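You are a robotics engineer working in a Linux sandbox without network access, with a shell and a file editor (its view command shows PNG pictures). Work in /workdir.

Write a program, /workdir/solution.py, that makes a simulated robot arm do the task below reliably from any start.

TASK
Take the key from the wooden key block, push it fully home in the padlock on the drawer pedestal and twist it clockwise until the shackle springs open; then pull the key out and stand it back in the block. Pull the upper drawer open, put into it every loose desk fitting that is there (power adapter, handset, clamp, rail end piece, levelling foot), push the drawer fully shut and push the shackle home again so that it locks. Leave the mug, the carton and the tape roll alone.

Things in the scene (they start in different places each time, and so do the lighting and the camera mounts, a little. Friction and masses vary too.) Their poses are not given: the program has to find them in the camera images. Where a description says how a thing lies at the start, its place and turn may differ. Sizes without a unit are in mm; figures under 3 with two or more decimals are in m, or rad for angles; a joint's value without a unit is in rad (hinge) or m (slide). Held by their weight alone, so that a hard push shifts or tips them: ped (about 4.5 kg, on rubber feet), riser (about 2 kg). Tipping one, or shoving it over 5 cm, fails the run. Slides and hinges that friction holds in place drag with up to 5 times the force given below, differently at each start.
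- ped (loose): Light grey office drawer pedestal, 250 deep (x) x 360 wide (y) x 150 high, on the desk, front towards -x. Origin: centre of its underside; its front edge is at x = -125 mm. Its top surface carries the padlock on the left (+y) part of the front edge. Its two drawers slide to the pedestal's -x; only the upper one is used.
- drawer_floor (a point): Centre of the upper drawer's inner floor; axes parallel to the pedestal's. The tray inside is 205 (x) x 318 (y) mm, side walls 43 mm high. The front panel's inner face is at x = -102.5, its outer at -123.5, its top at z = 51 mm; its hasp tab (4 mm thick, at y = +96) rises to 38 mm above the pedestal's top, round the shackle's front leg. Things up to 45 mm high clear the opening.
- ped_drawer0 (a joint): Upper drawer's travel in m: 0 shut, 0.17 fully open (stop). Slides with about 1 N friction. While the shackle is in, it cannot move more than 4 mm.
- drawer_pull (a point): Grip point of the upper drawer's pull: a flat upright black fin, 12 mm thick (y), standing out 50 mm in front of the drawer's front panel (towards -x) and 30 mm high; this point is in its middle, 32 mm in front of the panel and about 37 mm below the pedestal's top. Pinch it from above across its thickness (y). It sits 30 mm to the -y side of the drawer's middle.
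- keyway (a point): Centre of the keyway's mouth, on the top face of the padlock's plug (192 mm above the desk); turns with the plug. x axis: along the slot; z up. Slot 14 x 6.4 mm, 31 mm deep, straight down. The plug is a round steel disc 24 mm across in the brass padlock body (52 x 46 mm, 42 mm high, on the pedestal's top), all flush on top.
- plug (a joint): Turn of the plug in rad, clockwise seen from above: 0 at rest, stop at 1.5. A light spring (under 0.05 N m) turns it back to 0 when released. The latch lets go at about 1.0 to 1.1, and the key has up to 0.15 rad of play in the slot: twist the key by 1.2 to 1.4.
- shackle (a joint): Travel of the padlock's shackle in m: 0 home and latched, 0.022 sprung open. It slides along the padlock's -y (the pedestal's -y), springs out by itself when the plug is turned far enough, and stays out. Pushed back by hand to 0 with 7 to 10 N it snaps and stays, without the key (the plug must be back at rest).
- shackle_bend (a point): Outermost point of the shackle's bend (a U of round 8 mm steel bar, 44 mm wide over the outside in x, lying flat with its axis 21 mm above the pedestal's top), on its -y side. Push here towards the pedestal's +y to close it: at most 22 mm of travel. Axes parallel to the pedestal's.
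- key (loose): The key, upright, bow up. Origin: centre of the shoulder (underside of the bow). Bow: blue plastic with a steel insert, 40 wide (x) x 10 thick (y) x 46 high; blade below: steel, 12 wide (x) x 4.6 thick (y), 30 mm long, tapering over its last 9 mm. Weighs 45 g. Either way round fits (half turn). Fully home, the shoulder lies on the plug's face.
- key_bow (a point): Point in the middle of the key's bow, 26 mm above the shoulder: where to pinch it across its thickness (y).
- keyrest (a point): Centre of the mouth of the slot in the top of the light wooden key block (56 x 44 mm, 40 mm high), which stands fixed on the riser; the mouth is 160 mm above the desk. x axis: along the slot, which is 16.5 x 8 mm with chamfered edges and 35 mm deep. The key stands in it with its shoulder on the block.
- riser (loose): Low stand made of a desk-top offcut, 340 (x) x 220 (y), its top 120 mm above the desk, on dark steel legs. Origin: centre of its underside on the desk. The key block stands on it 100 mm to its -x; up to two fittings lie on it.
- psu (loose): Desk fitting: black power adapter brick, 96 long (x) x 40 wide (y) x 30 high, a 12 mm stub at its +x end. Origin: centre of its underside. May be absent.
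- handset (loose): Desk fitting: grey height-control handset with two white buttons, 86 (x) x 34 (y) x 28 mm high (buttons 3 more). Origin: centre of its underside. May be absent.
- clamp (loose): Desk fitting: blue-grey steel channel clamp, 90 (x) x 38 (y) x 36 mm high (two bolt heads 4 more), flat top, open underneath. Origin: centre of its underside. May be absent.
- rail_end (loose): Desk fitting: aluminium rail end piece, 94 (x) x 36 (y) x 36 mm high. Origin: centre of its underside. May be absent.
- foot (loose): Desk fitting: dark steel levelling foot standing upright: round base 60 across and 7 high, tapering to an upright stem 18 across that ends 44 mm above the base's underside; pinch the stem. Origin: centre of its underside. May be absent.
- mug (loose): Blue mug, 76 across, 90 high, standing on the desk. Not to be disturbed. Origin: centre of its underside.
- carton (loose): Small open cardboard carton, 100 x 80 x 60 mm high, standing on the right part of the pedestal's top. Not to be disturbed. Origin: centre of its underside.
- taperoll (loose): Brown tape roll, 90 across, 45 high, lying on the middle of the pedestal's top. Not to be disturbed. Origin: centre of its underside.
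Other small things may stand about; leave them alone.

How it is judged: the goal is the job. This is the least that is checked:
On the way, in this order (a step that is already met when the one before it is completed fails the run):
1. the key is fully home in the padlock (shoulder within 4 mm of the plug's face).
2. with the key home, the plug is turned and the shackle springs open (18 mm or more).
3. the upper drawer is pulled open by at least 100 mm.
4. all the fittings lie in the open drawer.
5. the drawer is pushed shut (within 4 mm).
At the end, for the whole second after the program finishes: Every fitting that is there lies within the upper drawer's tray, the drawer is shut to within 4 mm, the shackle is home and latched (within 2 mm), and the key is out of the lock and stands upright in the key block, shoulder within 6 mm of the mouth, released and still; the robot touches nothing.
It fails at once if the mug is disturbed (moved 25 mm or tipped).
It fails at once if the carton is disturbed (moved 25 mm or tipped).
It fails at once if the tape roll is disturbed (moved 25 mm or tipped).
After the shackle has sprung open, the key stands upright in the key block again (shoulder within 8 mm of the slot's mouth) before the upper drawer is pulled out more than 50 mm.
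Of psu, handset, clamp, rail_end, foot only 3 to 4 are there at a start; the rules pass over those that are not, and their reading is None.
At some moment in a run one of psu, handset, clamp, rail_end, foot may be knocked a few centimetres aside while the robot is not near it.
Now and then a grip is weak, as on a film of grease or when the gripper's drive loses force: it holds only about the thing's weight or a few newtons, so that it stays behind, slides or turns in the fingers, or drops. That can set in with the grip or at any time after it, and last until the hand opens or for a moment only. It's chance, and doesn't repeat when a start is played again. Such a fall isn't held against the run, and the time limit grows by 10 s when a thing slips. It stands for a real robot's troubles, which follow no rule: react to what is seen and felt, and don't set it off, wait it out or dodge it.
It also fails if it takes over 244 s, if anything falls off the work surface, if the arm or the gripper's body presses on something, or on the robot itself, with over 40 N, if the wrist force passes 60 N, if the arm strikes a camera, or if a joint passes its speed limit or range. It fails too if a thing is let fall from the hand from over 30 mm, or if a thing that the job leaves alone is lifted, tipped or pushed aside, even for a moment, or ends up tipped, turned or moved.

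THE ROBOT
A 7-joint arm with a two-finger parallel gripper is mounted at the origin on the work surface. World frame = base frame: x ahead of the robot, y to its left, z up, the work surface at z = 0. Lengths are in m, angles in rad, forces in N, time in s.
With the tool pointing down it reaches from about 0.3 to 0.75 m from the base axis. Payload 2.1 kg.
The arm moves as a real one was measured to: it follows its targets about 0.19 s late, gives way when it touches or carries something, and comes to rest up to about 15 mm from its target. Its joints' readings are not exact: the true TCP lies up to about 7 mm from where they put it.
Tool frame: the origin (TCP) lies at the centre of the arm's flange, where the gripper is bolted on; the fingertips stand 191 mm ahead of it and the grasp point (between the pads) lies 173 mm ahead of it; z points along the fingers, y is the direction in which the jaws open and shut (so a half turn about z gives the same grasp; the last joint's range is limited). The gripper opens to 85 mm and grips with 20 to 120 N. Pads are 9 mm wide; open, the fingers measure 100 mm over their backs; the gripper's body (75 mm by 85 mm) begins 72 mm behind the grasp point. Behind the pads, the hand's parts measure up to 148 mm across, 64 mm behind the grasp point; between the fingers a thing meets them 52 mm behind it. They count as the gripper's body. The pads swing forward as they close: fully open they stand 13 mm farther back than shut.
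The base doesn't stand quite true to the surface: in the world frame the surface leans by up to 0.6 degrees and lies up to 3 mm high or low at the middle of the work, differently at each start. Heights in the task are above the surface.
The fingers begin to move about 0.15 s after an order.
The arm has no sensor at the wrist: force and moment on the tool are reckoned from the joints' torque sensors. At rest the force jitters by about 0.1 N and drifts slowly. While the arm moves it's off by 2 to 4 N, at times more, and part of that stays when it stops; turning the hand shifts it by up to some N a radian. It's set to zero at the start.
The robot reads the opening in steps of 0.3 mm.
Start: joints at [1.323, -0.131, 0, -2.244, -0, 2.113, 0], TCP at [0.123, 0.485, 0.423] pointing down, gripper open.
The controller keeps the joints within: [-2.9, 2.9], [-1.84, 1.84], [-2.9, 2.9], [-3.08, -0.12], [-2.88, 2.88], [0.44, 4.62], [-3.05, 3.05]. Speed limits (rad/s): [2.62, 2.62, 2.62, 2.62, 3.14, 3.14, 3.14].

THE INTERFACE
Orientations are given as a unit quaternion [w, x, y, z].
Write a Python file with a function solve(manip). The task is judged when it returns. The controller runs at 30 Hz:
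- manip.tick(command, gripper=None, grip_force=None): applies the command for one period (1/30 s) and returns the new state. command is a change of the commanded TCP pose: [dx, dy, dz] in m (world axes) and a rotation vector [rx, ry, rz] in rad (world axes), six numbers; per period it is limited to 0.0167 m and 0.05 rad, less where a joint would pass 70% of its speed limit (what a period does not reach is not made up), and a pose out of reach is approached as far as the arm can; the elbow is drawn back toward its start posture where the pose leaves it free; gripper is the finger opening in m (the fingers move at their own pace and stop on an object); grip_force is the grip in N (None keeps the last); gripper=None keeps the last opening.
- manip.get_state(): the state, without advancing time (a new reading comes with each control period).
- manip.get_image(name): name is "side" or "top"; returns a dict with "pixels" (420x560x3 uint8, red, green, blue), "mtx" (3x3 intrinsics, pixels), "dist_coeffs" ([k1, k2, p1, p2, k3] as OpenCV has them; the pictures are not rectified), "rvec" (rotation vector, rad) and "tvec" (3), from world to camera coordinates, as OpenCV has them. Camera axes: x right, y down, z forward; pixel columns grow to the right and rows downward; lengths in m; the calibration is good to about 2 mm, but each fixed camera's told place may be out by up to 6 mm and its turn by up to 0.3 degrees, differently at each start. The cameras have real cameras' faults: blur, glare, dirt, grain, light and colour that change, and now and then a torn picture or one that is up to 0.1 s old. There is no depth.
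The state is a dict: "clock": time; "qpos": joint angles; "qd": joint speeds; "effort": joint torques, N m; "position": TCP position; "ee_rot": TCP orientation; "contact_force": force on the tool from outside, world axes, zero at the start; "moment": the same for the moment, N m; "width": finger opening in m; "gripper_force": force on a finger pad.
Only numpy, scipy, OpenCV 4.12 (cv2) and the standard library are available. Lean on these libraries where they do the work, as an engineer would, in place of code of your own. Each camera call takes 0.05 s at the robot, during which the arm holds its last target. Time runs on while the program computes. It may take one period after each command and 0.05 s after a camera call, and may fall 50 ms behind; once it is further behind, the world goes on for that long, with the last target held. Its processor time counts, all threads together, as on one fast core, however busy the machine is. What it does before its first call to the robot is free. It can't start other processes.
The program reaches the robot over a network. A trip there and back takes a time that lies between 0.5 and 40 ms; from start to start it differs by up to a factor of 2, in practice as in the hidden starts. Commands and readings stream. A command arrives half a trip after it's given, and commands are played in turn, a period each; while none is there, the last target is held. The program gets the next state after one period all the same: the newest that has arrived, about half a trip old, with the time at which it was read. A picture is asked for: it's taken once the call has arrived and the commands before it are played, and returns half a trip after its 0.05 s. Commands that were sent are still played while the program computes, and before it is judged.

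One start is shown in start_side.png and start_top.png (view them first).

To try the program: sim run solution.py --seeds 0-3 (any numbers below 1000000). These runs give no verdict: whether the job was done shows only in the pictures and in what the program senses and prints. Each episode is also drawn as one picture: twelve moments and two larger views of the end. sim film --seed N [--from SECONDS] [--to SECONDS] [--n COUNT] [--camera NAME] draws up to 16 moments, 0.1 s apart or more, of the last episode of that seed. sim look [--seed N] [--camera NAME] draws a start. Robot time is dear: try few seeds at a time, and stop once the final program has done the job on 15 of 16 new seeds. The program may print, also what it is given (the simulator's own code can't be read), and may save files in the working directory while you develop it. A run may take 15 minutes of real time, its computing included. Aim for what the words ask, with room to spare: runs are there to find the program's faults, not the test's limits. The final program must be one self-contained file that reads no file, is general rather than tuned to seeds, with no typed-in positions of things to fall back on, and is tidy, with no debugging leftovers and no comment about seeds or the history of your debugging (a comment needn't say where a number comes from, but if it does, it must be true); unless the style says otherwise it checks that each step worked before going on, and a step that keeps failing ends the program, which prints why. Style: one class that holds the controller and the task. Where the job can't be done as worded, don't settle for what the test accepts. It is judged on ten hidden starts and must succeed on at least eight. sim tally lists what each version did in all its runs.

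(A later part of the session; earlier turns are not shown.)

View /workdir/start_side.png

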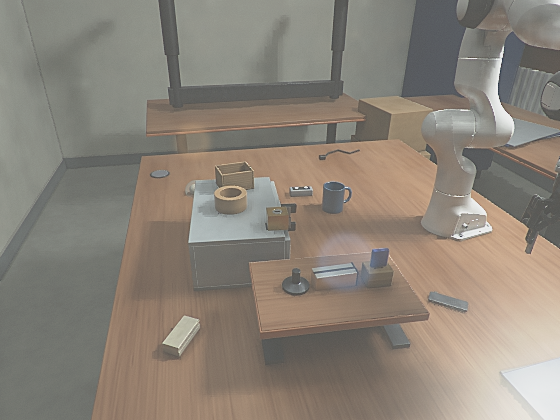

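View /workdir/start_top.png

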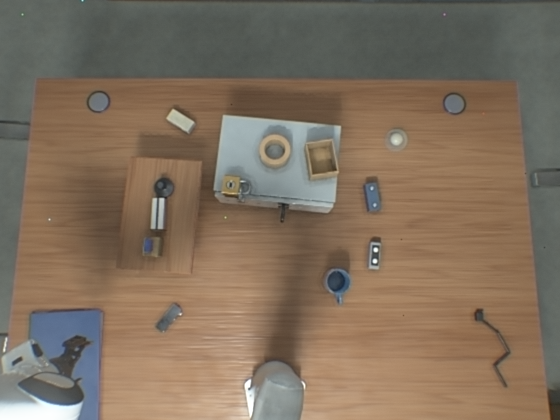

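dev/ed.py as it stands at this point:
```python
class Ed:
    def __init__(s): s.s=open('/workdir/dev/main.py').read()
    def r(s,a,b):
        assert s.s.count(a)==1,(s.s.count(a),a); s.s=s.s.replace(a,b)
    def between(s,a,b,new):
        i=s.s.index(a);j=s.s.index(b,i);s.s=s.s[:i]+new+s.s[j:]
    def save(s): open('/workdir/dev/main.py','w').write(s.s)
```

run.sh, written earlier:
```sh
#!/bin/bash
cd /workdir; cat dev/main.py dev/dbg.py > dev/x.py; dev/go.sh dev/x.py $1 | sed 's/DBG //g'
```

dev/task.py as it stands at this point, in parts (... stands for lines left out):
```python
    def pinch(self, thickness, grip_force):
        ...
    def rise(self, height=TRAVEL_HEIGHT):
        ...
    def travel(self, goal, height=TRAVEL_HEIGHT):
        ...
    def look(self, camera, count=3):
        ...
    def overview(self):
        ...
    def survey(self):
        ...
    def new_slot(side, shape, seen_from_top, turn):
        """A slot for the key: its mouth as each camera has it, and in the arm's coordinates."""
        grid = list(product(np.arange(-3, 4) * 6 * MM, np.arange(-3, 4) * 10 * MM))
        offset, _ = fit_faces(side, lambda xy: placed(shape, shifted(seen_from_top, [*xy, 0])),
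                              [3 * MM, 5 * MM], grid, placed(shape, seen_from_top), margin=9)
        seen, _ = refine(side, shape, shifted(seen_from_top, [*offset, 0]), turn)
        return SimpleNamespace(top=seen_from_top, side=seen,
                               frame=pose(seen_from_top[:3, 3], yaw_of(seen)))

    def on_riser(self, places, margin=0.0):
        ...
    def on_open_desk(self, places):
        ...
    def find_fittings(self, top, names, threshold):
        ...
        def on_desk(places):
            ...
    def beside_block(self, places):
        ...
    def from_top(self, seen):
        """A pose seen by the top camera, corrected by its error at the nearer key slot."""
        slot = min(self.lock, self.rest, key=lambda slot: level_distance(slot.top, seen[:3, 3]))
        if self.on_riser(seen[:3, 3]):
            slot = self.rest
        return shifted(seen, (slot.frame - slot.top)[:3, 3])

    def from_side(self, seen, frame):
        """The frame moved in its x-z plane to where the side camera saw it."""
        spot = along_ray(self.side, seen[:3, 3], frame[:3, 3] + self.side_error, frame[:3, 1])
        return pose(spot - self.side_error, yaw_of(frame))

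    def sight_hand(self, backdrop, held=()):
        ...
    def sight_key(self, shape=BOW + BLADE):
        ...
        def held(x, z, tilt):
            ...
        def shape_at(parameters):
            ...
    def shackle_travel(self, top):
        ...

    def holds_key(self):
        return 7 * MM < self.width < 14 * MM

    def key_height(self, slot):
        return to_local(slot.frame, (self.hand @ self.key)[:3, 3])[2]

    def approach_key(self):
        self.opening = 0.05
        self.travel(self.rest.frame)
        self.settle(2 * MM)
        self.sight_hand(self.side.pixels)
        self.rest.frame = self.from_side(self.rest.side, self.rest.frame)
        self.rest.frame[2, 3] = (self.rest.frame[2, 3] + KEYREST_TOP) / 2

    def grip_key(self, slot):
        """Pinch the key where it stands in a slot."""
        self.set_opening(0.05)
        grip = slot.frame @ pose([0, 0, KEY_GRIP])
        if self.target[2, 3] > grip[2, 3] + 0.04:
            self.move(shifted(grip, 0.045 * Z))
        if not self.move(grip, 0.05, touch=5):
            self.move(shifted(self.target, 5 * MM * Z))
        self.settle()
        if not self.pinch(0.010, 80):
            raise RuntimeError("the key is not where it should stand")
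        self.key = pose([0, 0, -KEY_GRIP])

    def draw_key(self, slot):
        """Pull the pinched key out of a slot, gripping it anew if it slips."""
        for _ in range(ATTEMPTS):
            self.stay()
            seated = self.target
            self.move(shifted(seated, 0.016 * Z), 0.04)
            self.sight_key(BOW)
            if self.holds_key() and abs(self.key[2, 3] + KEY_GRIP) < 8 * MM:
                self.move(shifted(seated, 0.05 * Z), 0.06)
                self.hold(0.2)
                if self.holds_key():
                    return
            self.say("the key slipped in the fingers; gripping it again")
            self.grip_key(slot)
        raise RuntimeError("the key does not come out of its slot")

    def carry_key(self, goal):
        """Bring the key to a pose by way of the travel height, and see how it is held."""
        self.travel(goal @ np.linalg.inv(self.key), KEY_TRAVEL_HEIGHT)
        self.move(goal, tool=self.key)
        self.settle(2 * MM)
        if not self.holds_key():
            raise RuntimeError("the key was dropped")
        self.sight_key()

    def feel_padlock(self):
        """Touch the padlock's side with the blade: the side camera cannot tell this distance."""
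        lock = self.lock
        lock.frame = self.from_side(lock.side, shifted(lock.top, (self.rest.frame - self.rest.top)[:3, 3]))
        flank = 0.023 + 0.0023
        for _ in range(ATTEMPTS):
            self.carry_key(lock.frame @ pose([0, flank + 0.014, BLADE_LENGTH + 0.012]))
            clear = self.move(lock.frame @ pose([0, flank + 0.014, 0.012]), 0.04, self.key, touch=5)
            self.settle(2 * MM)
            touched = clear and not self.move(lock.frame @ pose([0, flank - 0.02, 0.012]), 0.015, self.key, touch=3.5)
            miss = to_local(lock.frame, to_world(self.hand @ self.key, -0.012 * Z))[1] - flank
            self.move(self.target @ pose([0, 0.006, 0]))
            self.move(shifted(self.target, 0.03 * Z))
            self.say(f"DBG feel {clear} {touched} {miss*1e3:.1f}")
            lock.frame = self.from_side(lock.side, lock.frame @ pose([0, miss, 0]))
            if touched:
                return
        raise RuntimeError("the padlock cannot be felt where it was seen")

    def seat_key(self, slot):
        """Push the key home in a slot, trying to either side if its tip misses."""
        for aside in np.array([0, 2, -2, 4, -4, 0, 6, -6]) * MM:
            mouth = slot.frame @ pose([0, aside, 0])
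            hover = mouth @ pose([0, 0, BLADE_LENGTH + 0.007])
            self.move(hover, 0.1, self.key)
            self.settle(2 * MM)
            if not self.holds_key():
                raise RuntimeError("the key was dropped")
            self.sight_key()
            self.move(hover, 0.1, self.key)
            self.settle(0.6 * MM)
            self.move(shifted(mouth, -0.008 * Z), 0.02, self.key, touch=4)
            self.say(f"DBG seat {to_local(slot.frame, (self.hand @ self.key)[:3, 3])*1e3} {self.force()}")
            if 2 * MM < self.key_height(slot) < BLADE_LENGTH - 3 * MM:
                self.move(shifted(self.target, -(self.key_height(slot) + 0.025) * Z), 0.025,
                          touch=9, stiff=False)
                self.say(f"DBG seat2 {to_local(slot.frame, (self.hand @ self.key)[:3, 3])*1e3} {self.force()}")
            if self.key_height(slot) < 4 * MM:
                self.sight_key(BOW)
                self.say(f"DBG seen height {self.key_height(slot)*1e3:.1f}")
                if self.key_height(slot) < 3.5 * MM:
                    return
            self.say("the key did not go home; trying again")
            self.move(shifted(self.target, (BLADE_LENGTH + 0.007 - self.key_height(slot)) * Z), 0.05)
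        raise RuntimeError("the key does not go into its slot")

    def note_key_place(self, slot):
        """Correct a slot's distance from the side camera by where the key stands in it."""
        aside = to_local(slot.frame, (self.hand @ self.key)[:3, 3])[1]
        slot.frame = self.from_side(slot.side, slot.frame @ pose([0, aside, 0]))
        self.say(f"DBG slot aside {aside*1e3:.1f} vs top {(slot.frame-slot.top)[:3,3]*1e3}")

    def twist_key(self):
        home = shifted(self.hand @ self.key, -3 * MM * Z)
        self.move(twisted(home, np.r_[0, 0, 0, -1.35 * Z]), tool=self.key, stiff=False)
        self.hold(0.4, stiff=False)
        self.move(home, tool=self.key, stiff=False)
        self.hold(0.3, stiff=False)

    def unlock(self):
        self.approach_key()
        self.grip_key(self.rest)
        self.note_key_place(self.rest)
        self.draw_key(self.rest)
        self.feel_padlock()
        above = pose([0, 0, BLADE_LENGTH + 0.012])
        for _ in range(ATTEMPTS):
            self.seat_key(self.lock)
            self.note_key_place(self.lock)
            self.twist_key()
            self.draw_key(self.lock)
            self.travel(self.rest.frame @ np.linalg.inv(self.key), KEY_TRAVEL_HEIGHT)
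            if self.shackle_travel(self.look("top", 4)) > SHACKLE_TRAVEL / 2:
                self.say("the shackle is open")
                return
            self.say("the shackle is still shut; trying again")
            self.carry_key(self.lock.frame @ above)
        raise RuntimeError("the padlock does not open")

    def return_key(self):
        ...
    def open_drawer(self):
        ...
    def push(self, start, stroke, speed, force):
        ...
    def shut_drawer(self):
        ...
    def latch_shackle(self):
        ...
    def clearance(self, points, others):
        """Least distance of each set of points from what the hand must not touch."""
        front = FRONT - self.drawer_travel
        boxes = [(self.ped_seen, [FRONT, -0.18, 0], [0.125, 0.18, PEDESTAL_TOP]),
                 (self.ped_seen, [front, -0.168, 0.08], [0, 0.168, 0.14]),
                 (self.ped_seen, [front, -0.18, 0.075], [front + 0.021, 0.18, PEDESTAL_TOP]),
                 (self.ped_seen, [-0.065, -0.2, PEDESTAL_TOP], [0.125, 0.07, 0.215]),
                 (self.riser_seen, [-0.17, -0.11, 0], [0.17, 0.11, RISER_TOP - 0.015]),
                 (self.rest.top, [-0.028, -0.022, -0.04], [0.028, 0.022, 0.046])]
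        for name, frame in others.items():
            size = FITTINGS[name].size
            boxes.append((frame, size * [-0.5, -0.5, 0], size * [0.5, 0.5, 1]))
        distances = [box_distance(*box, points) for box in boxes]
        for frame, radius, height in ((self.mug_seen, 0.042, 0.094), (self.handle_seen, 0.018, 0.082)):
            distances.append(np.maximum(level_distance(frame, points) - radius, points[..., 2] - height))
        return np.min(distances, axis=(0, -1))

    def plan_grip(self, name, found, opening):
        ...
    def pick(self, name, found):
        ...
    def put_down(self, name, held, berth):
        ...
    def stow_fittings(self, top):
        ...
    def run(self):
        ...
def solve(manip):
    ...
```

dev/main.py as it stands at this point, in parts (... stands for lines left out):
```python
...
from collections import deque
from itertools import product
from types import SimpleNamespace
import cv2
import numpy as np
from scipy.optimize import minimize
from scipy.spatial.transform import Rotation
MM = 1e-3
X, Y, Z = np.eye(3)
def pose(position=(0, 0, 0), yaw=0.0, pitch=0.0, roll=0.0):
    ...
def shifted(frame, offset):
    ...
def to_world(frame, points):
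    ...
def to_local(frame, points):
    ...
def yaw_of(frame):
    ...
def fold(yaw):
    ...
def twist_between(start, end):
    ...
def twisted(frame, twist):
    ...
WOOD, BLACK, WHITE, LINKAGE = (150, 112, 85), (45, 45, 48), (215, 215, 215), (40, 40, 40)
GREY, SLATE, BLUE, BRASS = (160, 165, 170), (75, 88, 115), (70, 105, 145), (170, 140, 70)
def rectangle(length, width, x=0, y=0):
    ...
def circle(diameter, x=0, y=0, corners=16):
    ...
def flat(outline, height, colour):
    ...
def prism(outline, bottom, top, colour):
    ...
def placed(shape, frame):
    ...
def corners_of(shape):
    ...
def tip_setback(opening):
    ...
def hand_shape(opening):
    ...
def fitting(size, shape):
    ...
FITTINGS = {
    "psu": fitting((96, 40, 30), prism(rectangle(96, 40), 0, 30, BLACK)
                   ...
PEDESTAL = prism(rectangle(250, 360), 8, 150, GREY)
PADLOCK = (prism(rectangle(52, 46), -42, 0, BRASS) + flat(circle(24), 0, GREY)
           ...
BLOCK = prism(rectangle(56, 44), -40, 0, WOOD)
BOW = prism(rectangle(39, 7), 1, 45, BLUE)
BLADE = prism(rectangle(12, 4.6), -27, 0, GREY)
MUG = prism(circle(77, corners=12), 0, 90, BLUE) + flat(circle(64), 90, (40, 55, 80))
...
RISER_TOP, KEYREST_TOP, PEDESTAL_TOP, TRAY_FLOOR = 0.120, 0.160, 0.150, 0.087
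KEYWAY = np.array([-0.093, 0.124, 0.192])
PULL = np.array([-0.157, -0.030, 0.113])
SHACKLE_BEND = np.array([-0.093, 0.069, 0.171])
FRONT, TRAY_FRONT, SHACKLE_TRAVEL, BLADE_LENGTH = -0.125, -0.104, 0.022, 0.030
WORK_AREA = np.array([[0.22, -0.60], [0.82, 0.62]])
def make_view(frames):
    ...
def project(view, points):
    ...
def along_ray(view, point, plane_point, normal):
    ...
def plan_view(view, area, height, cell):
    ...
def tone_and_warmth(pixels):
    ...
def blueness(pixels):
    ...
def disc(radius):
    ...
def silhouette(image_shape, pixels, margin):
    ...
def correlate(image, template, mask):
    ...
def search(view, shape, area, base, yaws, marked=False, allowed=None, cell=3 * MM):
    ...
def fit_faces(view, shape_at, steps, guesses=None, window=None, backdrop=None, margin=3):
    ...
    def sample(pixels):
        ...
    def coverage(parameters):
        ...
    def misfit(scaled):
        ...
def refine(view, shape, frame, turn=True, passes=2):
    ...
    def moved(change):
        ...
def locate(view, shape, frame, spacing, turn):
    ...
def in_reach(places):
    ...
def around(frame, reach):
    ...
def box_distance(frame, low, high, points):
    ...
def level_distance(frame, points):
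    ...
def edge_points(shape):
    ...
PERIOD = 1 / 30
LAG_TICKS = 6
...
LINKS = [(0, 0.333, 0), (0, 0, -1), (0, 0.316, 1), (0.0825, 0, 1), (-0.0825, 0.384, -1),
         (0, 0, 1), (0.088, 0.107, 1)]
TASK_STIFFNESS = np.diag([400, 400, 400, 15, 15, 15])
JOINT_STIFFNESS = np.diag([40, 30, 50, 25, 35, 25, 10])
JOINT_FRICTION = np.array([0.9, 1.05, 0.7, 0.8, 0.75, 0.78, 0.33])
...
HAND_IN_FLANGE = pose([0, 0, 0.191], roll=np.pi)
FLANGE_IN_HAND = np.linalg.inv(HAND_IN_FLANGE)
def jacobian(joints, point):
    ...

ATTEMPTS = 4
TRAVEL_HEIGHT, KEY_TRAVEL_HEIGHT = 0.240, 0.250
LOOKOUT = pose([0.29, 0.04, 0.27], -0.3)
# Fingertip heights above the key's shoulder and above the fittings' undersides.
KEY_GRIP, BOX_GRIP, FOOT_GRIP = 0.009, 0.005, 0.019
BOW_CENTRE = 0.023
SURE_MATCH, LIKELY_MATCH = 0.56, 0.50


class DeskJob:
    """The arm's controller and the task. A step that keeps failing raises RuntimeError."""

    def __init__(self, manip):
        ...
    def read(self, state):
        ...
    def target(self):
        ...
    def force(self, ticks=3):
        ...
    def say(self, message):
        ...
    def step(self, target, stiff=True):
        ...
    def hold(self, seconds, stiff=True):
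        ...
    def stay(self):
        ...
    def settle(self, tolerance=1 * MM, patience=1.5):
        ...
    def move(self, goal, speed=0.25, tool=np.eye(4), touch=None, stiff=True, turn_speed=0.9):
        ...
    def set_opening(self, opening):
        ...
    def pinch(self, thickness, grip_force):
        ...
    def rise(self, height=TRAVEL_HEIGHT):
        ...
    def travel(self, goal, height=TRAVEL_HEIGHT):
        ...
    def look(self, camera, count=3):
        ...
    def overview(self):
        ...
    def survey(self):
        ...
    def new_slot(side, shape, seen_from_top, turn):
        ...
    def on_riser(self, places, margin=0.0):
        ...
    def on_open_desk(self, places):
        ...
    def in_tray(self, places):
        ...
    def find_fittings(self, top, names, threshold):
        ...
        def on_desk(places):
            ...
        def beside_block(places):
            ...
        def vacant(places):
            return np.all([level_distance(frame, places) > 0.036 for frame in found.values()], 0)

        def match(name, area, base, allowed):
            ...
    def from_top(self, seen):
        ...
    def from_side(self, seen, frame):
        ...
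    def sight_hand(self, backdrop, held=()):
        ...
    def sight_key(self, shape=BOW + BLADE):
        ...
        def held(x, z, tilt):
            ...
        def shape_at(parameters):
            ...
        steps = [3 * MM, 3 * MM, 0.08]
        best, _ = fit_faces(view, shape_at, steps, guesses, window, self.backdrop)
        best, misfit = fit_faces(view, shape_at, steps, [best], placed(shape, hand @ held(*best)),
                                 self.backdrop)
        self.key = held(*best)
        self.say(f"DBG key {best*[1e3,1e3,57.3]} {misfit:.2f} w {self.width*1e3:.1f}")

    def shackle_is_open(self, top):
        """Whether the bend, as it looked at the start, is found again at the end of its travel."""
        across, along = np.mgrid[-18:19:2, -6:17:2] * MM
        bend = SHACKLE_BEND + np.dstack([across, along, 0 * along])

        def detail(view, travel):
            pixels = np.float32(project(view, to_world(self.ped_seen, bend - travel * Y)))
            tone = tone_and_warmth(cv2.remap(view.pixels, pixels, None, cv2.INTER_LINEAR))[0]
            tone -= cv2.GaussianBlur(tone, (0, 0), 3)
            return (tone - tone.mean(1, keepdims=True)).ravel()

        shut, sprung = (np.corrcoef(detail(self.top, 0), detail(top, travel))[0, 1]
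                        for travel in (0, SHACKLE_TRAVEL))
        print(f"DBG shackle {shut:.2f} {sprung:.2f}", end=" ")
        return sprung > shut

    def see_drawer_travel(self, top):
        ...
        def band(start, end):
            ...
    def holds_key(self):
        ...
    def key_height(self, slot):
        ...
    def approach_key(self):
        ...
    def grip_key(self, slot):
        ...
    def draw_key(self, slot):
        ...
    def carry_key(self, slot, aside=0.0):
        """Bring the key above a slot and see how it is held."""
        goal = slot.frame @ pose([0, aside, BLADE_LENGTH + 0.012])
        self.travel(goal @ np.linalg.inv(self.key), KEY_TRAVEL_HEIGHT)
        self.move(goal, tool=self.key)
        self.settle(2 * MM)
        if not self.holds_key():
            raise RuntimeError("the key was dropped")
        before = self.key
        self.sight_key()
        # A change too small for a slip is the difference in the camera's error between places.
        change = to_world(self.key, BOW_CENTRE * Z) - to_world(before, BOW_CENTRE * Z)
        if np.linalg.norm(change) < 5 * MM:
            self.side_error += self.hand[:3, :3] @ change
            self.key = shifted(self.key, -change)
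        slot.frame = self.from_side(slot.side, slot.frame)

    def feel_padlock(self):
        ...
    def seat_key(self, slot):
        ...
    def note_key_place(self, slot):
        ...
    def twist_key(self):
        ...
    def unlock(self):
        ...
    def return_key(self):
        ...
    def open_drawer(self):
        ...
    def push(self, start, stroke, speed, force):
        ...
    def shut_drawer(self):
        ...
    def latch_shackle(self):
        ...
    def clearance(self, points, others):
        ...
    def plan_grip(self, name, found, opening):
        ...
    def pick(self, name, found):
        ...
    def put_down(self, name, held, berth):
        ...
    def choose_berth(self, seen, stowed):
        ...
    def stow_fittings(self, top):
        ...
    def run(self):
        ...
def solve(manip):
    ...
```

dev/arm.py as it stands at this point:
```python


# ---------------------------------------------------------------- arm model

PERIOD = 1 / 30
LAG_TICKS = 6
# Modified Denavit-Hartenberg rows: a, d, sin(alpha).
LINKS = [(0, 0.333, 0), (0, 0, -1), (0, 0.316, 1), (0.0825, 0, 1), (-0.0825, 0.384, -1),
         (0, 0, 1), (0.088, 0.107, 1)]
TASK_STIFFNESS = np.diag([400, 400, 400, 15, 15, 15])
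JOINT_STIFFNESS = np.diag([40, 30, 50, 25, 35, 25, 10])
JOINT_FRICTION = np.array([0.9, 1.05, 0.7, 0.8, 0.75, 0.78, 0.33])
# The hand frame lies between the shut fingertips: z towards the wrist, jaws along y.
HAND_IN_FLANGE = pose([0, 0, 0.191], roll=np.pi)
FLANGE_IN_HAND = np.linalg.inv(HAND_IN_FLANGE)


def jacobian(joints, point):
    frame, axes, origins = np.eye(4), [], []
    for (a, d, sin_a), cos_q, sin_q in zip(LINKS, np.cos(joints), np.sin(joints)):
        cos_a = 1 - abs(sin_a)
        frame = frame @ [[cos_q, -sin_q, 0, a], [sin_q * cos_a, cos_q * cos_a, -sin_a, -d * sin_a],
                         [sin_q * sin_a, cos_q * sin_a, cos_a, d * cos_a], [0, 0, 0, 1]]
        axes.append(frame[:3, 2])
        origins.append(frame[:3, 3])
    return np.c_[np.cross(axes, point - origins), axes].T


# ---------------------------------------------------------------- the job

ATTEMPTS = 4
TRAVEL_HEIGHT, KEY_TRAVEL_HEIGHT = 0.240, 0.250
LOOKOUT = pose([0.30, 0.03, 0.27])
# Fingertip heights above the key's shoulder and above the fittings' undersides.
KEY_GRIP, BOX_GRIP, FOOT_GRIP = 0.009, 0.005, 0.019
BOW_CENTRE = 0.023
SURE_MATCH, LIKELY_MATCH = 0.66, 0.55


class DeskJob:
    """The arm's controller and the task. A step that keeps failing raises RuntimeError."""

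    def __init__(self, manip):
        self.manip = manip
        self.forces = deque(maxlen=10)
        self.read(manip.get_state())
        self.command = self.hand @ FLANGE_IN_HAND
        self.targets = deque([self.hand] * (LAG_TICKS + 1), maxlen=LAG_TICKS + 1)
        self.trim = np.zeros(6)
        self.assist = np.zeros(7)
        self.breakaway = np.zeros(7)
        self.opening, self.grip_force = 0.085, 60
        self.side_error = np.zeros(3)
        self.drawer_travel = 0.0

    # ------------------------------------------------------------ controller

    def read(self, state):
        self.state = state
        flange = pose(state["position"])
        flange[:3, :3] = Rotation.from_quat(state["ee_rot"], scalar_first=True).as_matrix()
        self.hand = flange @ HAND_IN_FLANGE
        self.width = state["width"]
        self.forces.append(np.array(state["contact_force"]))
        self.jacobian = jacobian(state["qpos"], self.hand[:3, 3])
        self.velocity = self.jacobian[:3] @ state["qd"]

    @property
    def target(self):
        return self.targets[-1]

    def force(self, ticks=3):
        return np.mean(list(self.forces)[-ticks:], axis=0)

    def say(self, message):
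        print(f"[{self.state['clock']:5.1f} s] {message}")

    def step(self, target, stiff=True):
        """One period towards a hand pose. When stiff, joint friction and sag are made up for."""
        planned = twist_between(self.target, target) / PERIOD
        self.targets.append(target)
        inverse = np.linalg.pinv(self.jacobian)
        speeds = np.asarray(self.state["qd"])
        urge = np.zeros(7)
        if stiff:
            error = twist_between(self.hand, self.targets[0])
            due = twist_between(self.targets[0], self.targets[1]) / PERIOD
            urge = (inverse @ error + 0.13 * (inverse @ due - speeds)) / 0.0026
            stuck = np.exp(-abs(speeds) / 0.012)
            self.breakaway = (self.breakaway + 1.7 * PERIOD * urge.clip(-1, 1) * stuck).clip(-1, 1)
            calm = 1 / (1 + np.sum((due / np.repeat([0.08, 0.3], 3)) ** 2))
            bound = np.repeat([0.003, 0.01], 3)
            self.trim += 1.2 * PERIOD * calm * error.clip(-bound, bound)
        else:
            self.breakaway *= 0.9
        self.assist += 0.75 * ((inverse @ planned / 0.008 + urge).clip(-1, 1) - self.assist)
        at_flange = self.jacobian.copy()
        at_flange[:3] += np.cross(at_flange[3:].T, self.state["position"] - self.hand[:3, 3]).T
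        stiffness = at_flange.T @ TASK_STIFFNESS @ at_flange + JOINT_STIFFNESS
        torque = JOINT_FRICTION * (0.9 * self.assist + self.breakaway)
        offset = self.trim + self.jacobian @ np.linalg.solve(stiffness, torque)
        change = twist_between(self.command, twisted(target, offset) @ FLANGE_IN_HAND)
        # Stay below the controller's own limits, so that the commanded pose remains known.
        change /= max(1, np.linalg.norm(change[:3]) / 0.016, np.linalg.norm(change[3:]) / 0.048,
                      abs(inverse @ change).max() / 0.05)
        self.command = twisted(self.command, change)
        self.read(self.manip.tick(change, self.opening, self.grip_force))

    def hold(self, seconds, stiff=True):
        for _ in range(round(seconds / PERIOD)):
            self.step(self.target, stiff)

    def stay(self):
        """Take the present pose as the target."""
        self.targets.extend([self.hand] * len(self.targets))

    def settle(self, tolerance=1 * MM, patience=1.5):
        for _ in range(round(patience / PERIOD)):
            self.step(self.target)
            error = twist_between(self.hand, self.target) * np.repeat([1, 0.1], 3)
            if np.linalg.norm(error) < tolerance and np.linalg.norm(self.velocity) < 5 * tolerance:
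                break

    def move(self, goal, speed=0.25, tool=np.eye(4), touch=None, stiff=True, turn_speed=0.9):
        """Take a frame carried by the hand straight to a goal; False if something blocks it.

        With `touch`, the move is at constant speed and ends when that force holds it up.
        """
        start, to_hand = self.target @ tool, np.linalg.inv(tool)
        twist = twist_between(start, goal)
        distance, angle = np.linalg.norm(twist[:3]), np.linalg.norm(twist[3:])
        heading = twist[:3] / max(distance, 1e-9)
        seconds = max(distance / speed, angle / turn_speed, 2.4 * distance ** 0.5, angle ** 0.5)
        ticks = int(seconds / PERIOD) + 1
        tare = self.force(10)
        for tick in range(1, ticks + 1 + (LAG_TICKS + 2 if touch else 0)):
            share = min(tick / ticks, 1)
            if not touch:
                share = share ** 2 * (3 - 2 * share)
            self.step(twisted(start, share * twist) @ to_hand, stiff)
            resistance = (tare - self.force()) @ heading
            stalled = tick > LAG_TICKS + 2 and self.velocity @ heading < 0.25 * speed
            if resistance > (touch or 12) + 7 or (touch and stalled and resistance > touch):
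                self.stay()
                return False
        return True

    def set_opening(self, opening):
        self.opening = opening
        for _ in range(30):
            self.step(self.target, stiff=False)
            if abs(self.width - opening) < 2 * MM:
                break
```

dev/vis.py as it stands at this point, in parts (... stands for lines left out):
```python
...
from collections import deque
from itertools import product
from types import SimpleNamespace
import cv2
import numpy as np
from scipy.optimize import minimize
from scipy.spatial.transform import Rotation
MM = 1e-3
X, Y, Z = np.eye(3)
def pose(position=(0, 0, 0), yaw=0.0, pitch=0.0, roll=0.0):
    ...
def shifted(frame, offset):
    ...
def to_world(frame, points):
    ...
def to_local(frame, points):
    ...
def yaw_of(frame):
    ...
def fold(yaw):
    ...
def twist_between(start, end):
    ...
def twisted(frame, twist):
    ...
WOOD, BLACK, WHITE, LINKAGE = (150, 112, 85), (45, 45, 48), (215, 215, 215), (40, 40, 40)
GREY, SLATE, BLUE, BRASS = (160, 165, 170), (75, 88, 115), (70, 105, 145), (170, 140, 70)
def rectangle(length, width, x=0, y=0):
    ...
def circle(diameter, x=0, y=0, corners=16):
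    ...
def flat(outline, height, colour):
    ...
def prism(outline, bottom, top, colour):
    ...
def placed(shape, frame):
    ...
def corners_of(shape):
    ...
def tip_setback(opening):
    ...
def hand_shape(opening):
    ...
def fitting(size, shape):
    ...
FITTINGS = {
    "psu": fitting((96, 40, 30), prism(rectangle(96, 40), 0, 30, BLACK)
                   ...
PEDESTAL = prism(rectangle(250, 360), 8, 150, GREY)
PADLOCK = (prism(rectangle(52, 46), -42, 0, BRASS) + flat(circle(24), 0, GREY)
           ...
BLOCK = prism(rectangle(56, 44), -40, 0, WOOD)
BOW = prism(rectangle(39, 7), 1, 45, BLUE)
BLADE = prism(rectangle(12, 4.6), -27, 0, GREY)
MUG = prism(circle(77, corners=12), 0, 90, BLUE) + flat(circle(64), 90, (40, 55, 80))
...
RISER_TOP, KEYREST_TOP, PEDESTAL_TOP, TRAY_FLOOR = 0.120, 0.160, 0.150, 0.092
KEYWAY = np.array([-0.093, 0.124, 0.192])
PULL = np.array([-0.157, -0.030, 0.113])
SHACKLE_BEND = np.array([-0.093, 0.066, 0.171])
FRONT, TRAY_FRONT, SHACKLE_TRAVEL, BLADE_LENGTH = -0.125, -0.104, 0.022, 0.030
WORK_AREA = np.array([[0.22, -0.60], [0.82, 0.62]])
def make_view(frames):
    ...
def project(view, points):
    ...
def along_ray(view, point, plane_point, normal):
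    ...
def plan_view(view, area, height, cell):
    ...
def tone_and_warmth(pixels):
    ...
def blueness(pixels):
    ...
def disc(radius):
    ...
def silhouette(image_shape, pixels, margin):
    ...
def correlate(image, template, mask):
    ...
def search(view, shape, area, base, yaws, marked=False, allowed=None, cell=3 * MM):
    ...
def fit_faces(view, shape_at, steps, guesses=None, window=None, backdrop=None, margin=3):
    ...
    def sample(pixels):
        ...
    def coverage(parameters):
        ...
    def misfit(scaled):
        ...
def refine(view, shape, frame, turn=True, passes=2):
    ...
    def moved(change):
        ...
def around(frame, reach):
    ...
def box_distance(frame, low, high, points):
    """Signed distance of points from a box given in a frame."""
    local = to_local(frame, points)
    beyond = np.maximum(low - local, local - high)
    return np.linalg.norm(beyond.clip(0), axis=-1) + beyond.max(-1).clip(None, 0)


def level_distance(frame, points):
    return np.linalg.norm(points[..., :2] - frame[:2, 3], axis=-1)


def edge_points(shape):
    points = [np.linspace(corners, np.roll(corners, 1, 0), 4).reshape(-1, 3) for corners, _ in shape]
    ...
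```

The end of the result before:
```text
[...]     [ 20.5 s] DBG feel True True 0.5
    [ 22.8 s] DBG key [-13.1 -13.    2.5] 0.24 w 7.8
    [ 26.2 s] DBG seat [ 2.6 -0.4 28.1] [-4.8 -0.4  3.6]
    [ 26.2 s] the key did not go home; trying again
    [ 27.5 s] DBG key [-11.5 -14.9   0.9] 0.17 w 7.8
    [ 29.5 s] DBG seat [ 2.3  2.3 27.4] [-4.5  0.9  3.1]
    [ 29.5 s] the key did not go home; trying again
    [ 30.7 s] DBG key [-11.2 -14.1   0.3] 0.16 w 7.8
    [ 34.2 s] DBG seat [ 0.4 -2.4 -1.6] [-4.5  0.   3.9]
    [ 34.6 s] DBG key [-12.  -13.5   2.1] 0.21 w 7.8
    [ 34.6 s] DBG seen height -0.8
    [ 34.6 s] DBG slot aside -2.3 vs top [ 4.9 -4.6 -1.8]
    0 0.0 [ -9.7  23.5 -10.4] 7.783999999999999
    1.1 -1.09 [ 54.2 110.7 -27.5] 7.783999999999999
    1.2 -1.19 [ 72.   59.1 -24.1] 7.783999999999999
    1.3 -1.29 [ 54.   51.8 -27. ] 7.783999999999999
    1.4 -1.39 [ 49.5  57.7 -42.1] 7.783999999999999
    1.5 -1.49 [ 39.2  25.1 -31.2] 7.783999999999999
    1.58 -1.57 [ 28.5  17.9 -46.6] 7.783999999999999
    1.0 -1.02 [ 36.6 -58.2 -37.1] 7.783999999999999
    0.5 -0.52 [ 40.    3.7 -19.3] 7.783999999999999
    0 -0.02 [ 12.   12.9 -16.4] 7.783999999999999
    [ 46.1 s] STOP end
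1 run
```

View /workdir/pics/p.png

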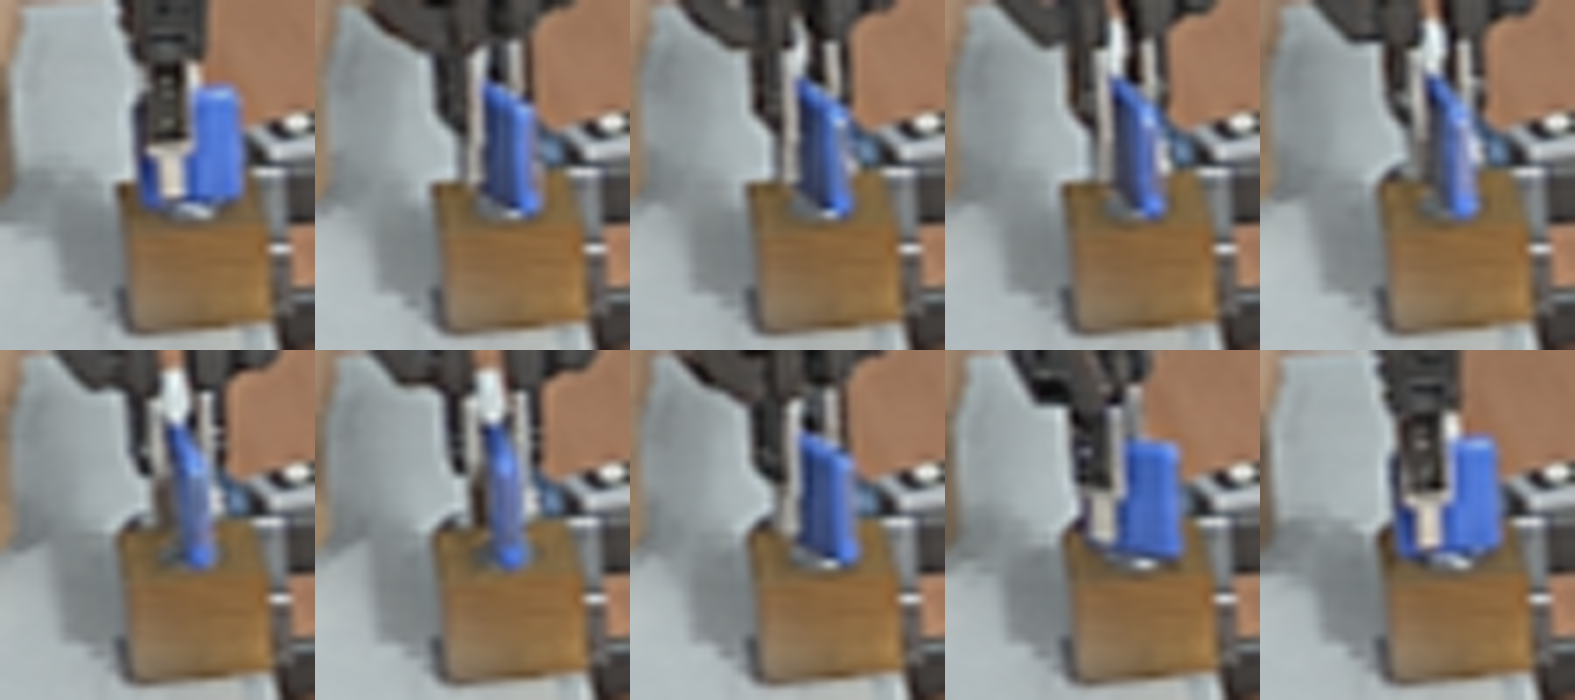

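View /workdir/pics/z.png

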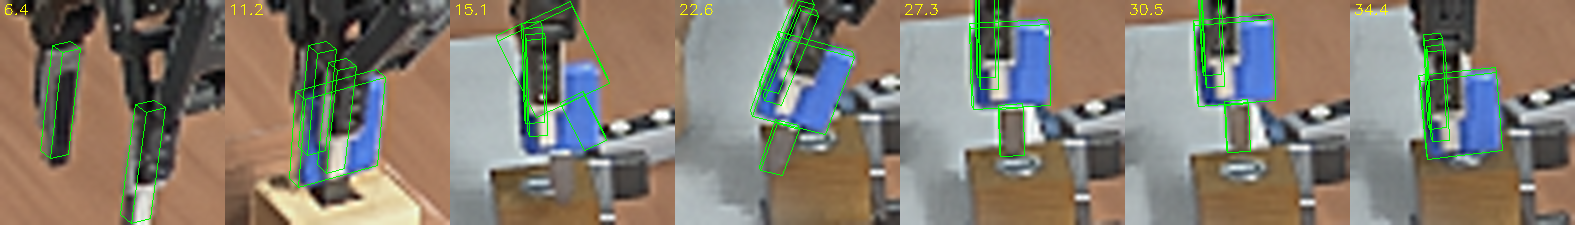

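```bash
cd /workdir/dev; python3 - <<'E'
from ed import *; e=Ed()
e.between("    def from_side","    def shackle_is_open",'''    def place_slot(self, slot, aside=0.0):
        """Move a slot across its length, then onto the side camera's line of sight to it."""
        near = to_world(slot.frame, aside * Y) + slot.side_error
        spot = along_ray(self.side, slot.side[:3, 3], near, slot.frame[:3, 1])
        slot.frame = pose(spot - slot.side_error, yaw_of(slot.frame))

    def side_look(self):
        self.hold(0.2, stiff=False)
        return self.look("side")

    def sight_hand(self, view, slot, held=()):
        """Measure, near a slot, how far from its own reading the side camera sees the hand."""
        far, near = hand_shape(self.width)
        shape = placed(far + list(held) + near, self.hand)
        plane = self.hand[:3, [0, 2]]
        error = slot.side_error @ plane
        for height, spread, margin in ((90, (-10, 0, 10), 10), (28, (-3, 0, 3), 3)):
            window = prism(rectangle(16, self.width / MM + 20), 0, height, GREY)
            error, _ = fit_faces(
                view, lambda xz: [(corners + plane @ xz, colour) for corners, colour in shape],
                [3 * MM, 3 * MM], error + np.array(list(product(spread, repeat=2))) * MM,
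                placed(window, shifted(self.hand, plane @ error)),
                self.backdrop if held else self.side.pixels, margin)
            print("DBG hand", error*1e3, round(_,2), end=" ")
        slot.side_error = plane @ error
        self.place_slot(slot)

    def sight_key(self, view, slot, shape=BOW + BLADE):
        """Measure, near a slot, how the key sits in the fingers."""
        hand = shifted(self.hand, slot.side_error)
        far, near = (placed(part, hand) for part in hand_shape(self.width))

        def held(x, z, tilt):
            return pose([x, 0, z], pitch=tilt) @ pose(-BOW_CENTRE * Z)

        def shape_at(parameters):
            return far + placed(shape, hand @ held(*parameters)) + near

        x, _, z = to_world(self.key, BOW_CENTRE * Z)
        known = (x, z, np.arctan2(self.key[0, 2], self.key[2, 2]))
        guesses = [known, *product([x], np.arange(-14, 43, 7) * MM, np.arange(-4, 5) * 0.25)]
        window = placed(prism(rectangle(60, 10), -50, 45, GREY), hand)
        steps = [3 * MM, 3 * MM, 0.08]
        best, _ = fit_faces(view, shape_at, steps, guesses, window, self.backdrop)
        best, misfit = fit_faces(view, shape_at, steps, [best], placed(shape, hand @ held(*best)),
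                                 self.backdrop)
        self.key = held(*best)
        self.say(f"DBG key {best*[1e3,1e3,57.3]} {misfit:.2f} w {self.width*1e3:.1f}")

''')
e.r("        self.side_error = np.zeros(3)\n","")
e.r("side=seen,\n","side=seen, side_error=np.zeros(3),\n")
e.between("    def approach_key","    def grip_key",'''    def take_key(self):
        """Grip the key in the block. The first pinch tells how far from the side camera it is."""
        self.opening = 0.05
        self.travel(self.rest.frame)
        self.settle(2 * MM)
        self.sight_hand(self.side_look(), self.rest)
        self.rest.frame[2, 3] = (self.rest.frame[2, 3] + KEYREST_TOP) / 2
        self.grip_key(self.rest, 0.05)
        self.note_key_place(self.rest)
        if np.linalg.norm((self.hand @ self.key - self.rest.frame)[:3, 3]) > 3 * MM:
            self.grip_key(self.rest)
        self.draw_key(self.rest)

''')
e.r('''def grip_key(self, slot):
        """Pinch the key where it stands in a slot."""
        self.set_opening(0.05)''','''def grip_key(self, slot, opening=0.03):
        """Pinch the key where it stands in a slot."""
        self.set_opening(opening)''')
e.between("        self.approach_key()\n","        self.feel_padlock()","        self.take_key()\n")
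e.s=e.s.replace("self.sight_key(BOW)","self.sight_key(self.side_look(), slot, BOW)")
e.between("        before = self.key\n","    def feel_padlock",'''        view = self.side_look()
        self.sight_hand(view, slot, placed(BOW + BLADE, self.key))
        self.sight_key(view, slot)

''')
e.r("            self.sight_key()\n","            self.sight_key(self.side_look(), slot)\n")
e.r("        lock.frame = self.from_side(lock.side, shifted(lock.top, (self.rest.frame - self.rest.top)[:3, 3]))\n","        lock.frame = shifted(lock.top, (self.rest.frame - self.rest.top)[:3, 3])\n        lock.side_error = self.rest.side_error\n")
e.r("lock.frame = self.from_side(lock.side, lock.frame @ pose([0, miss, 0]))","self.place_slot(lock, miss)")
e.r("slot.frame = self.from_side(slot.side, slot.frame @ pose([0, aside, 0]))","self.place_slot(slot, aside)")
e.r("def twist_key(self):","def twist_key(self, angle):");e.r("-1.35 * Z","-angle * Z")
e.r('''        for _ in range(ATTEMPTS):
            self.seat_key(self.lock)''','''        for angle in (1.42, 1.5, 1.58):
            self.seat_key(self.lock)''');e.r("self.twist_key()","self.twist_key(angle)")
e.r("0.56, 0.50","0.59, 0.50")
e.r("level_distance(frame, places) > 0.036 for frame in found.values()], 0)","box_distance(*fitting_box(*entry), places * [1, 1, 0] + entry[1][2, 3] * Z) > 0.012\n                           for entry in found.items()], axis=0)")
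e.r('''        for name, frame in others.items():
            size = FITTINGS[name].size
            boxes.append((frame, size * [-0.5, -0.5, 0], size * [0.5, 0.5, 1]))
''','''        boxes += [fitting_box(*entry) for entry in others.items()]
''')
e.r("def level_distance",'''def fitting_box(name, frame):
    size = FITTINGS[name].size
    return frame, size * [-0.5, -0.5, 0], size * [0.5, 0.5, 1]


def level_distance''')
e.save()
E
./run.sh 1
```

```text
seed 1: ran (200.82 s, 27.91 s of it while the program computed)
  peaks: {'wrist_N': 11.35, 'joint_speed': 0.46}
    rail_end 0.73 [506. 371. 120.] handset 0.71 [ 496. -315.    0.] psu 0.69 [ 586. -297.    0.] foot 0.63 [590. 377. 120.] (clamp 0.54 [500. 365. 120.]) [  0.8 s] fittings seen: rail_end, handset, psu, foot
    hand [1.3 3.8] 0.28 hand [1.3 1.2] 0.19 [ 10.9 s] pinch 7.8 78
    [ 10.9 s] slot aside -4.9 vs top [12.5 -3.2  4.6]
    [ 13.4 s] pinch 7.8 78
    [ 14.3 s] key [-1.2 12.2  0.8] 0.13 w 7.8
    hand [-2.  -2.1] 0.16 hand [-1.9 -3.5] 0.11 [ 18.1 s] key [-2.6 13.2 -0.1] 0.11 w 7.8
    [ 22.0 s] feel True True -3.5
    [ 23.3 s] key [-2.5 12.8  1. ] 0.11 w 7.8
    [ 26.7 s] seat [0.8 0.6 0.1] [-4.8  0.2  3.7]
    [ 27.1 s] key [-3.2 13.7  0.9] 0.11 w 7.8
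    [ 27.1 s] seen height 1.2
    [ 27.1 s] slot aside 0.8 vs top [ 8.1 -5.6  2.7]
    [ 32.1 s] key [-3.  13.3  1.5] 0.14 w 7.8
    shackle -0.02 0.80 [ 34.8 s] the shackle is open
    hand [2.6 1. ] 0.18 hand [ 2.7 -0.2] 0.11 [ 36.0 s] key [-2.2 12.4  0.6] 0.13 w 7.8
    [ 37.6 s] key [-2.  12.8  0.7] 0.12 w 7.8
    [ 40.4 s] seat [ 0.5 -0.5 -2.7] [-5.2  0.1  3.8]
    [ 40.8 s] key [-2.4 13.2  0.1] 0.15 w 7.8
    [ 40.8 s] seen height -2.2
    [ 40.8 s] slot aside -0.5 vs top [10.9 -3.9  5.7]
    [ 42.0 s] the key is back in its block
    [ 47.1 s] pinch 9.7 60
    drawer 0.23 148 felt 152 [ 52.3 s] the drawer is open by 148 mm
    handset 0.73 [ 496. -315.    0.] foot 0.73 [590. 380. 120.] rail_end 0.73 [473. 431. 120.] psu 0.64 [ 589. -297.    0.] [ 52.3 s] plan handset [0. 0. 0. 0.] room 42 -> 42
    [ 59.4 s] landing 1.5
    [ 61.5 s] pinch 31.7 60
    [ 61.5 s] grip off [1.6 0.4 1.7]
    [ 66.3 s] put [ 0.2 -1.  -0.3] w 31.7
    handset 0.82 [ 530. -146.   87.] foot 0.73 [590. 380. 120.] rail_end 0.73 [473. 431. 120.] psu 0.63 [ 589. -297.    0.] [ 69.9 s] plan foot [0. 0. 0. 0.] room 36 -> 36
    [ 77.5 s] pinch 7.2 46
    [ 77.5 s] no hold on the foot; looking again
    handset 0.82 [ 530. -146.   87.] rail_end 0.73 [473. 431. 120.] foot 0.73 [590. 371. 120.] psu 0.63 [ 589. -297.    0.] [ 81.0 s] plan rail_end [0. 0. 0. 0.] room 23 -> 23
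    [ 87.2 s] landing -1.1
    [ 89.2 s] pinch 33.9 60
    [ 89.2 s] grip off [ 1.8 -0.3 -0.6]
    [ 94.4 s] put [ 1.   2.4 -0.6] w 33.9
    rail_end 0.83 [536.  76.  87.] handset 0.82 [ 527. -146.   87.] foot 0.73 [590. 371. 120.] psu 0.62 [ 589. -297.    0.] [ 97.9 s] plan foot [0. 0. 0. 0.] room 36 -> 36
    [106.5 s] pinch 0.0 0
    [106.5 s] no hold on the foot; looking again
    rail_end 0.83 [536.  76.  87.] handset 0.82 [ 527. -146.   87.] foot 0.74 [587. 359. 120.] psu 0.63 [ 589. -297.    0.] [109.9 s] plan foot [0. 0. 0. 0.] room 36 -> 36
    [117.7 s] pinch 0.0 0
    [117.7 s] no hold on the foot; looking again
    rail_end 0.82 [536.  76.  87.] handset 0.82 [ 527. -146.   87.] foot 0.73 [587. 347. 120.] psu 0.63 [ 589. -297.    0.] [121.0 s] plan foot [0. 0. 0. 0.] room 36 -> 36
    [128.6 s] pinch 7.8 46
    [128.6 s] no hold on the foot; looking again
    rail_end 0.82 [536.  76.  87.] handset 0.82 [ 527. -146.   87.] foot 0.74 [584. 341. 120.] psu 0.63 [ 589. -297.    0.] [131.9 s] plan foot [0. 0. 0. 0.] room 36 -> 36
    [139.2 s] pinch 10.8 49
    [139.2 s] no hold on the foot; looking again
    rail_end 0.82 [536.  76.  87.] handset 0.82 [ 527. -146.   87.] foot 0.73 [584. 338. 120.] psu 0.63 [ 589. -297.    0.] [142.5 s] plan foot [0. 0. 0. 0.] room 36 -> 36
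    [150.2 s] pinch 0.0 0
    [150.2 s] no hold on the foot; looking again
    rail_end 0.83 [536.  76.  87.] handset 0.82 [ 527. -146.   87.] foot 0.73 [581. 323. 120.] psu 0.63 [ 589. -297.    0.] [153.5 s] plan foot [0. 0. 0. 0.] room 36 -> 36
    [161.0 s] pinch 4.7 47
    [161.0 s] no hold on the foot; looking again
    rail_end 0.83 [536.  76.  87.] handset 0.82 [ 527. -146.   87.] foot 0.74 [578. 311. 120.] psu 0.63 [ 589. -297.    0.] [164.2 s] plan foot [0. 0. 0. 0.] room 36 -> 36
    [171.5 s] pinch 0.0 0
    [171.5 s] no hold on the foot; looking again
    rail_end 0.82 [536.  76.  87.] handset 0.82 [ 527. -146.   87.] foot 0.73 [572. 293. 120.] psu 0.63 [ 589. -297.    0.] [174.7 s] plan foot [0. 0. 0. 0.] room 36 -> 36
    [181.7 s] pinch 5.3 47
    [181.7 s] no hold on the foot; looking again
    rail_end 0.82 [539.  76.  87.] handset 0.82 [ 527. -146.   87.] foot 0.69 [569. 281. 120.] psu 0.63 [ 589. -297.    0.] [184.8 s] plan foot [0. 0. 0. 0.] room 36 -> 36
    [191.7 s] pinch 15.0 59
    [191.7 s] grip off [ 1.5 -1.7  0.8]
    [196.1 s] put [-0.1  1.8  1.5] w 15.0
    [199.5 s] STOP the fittings cannot all be put into the drawer
1 run
```

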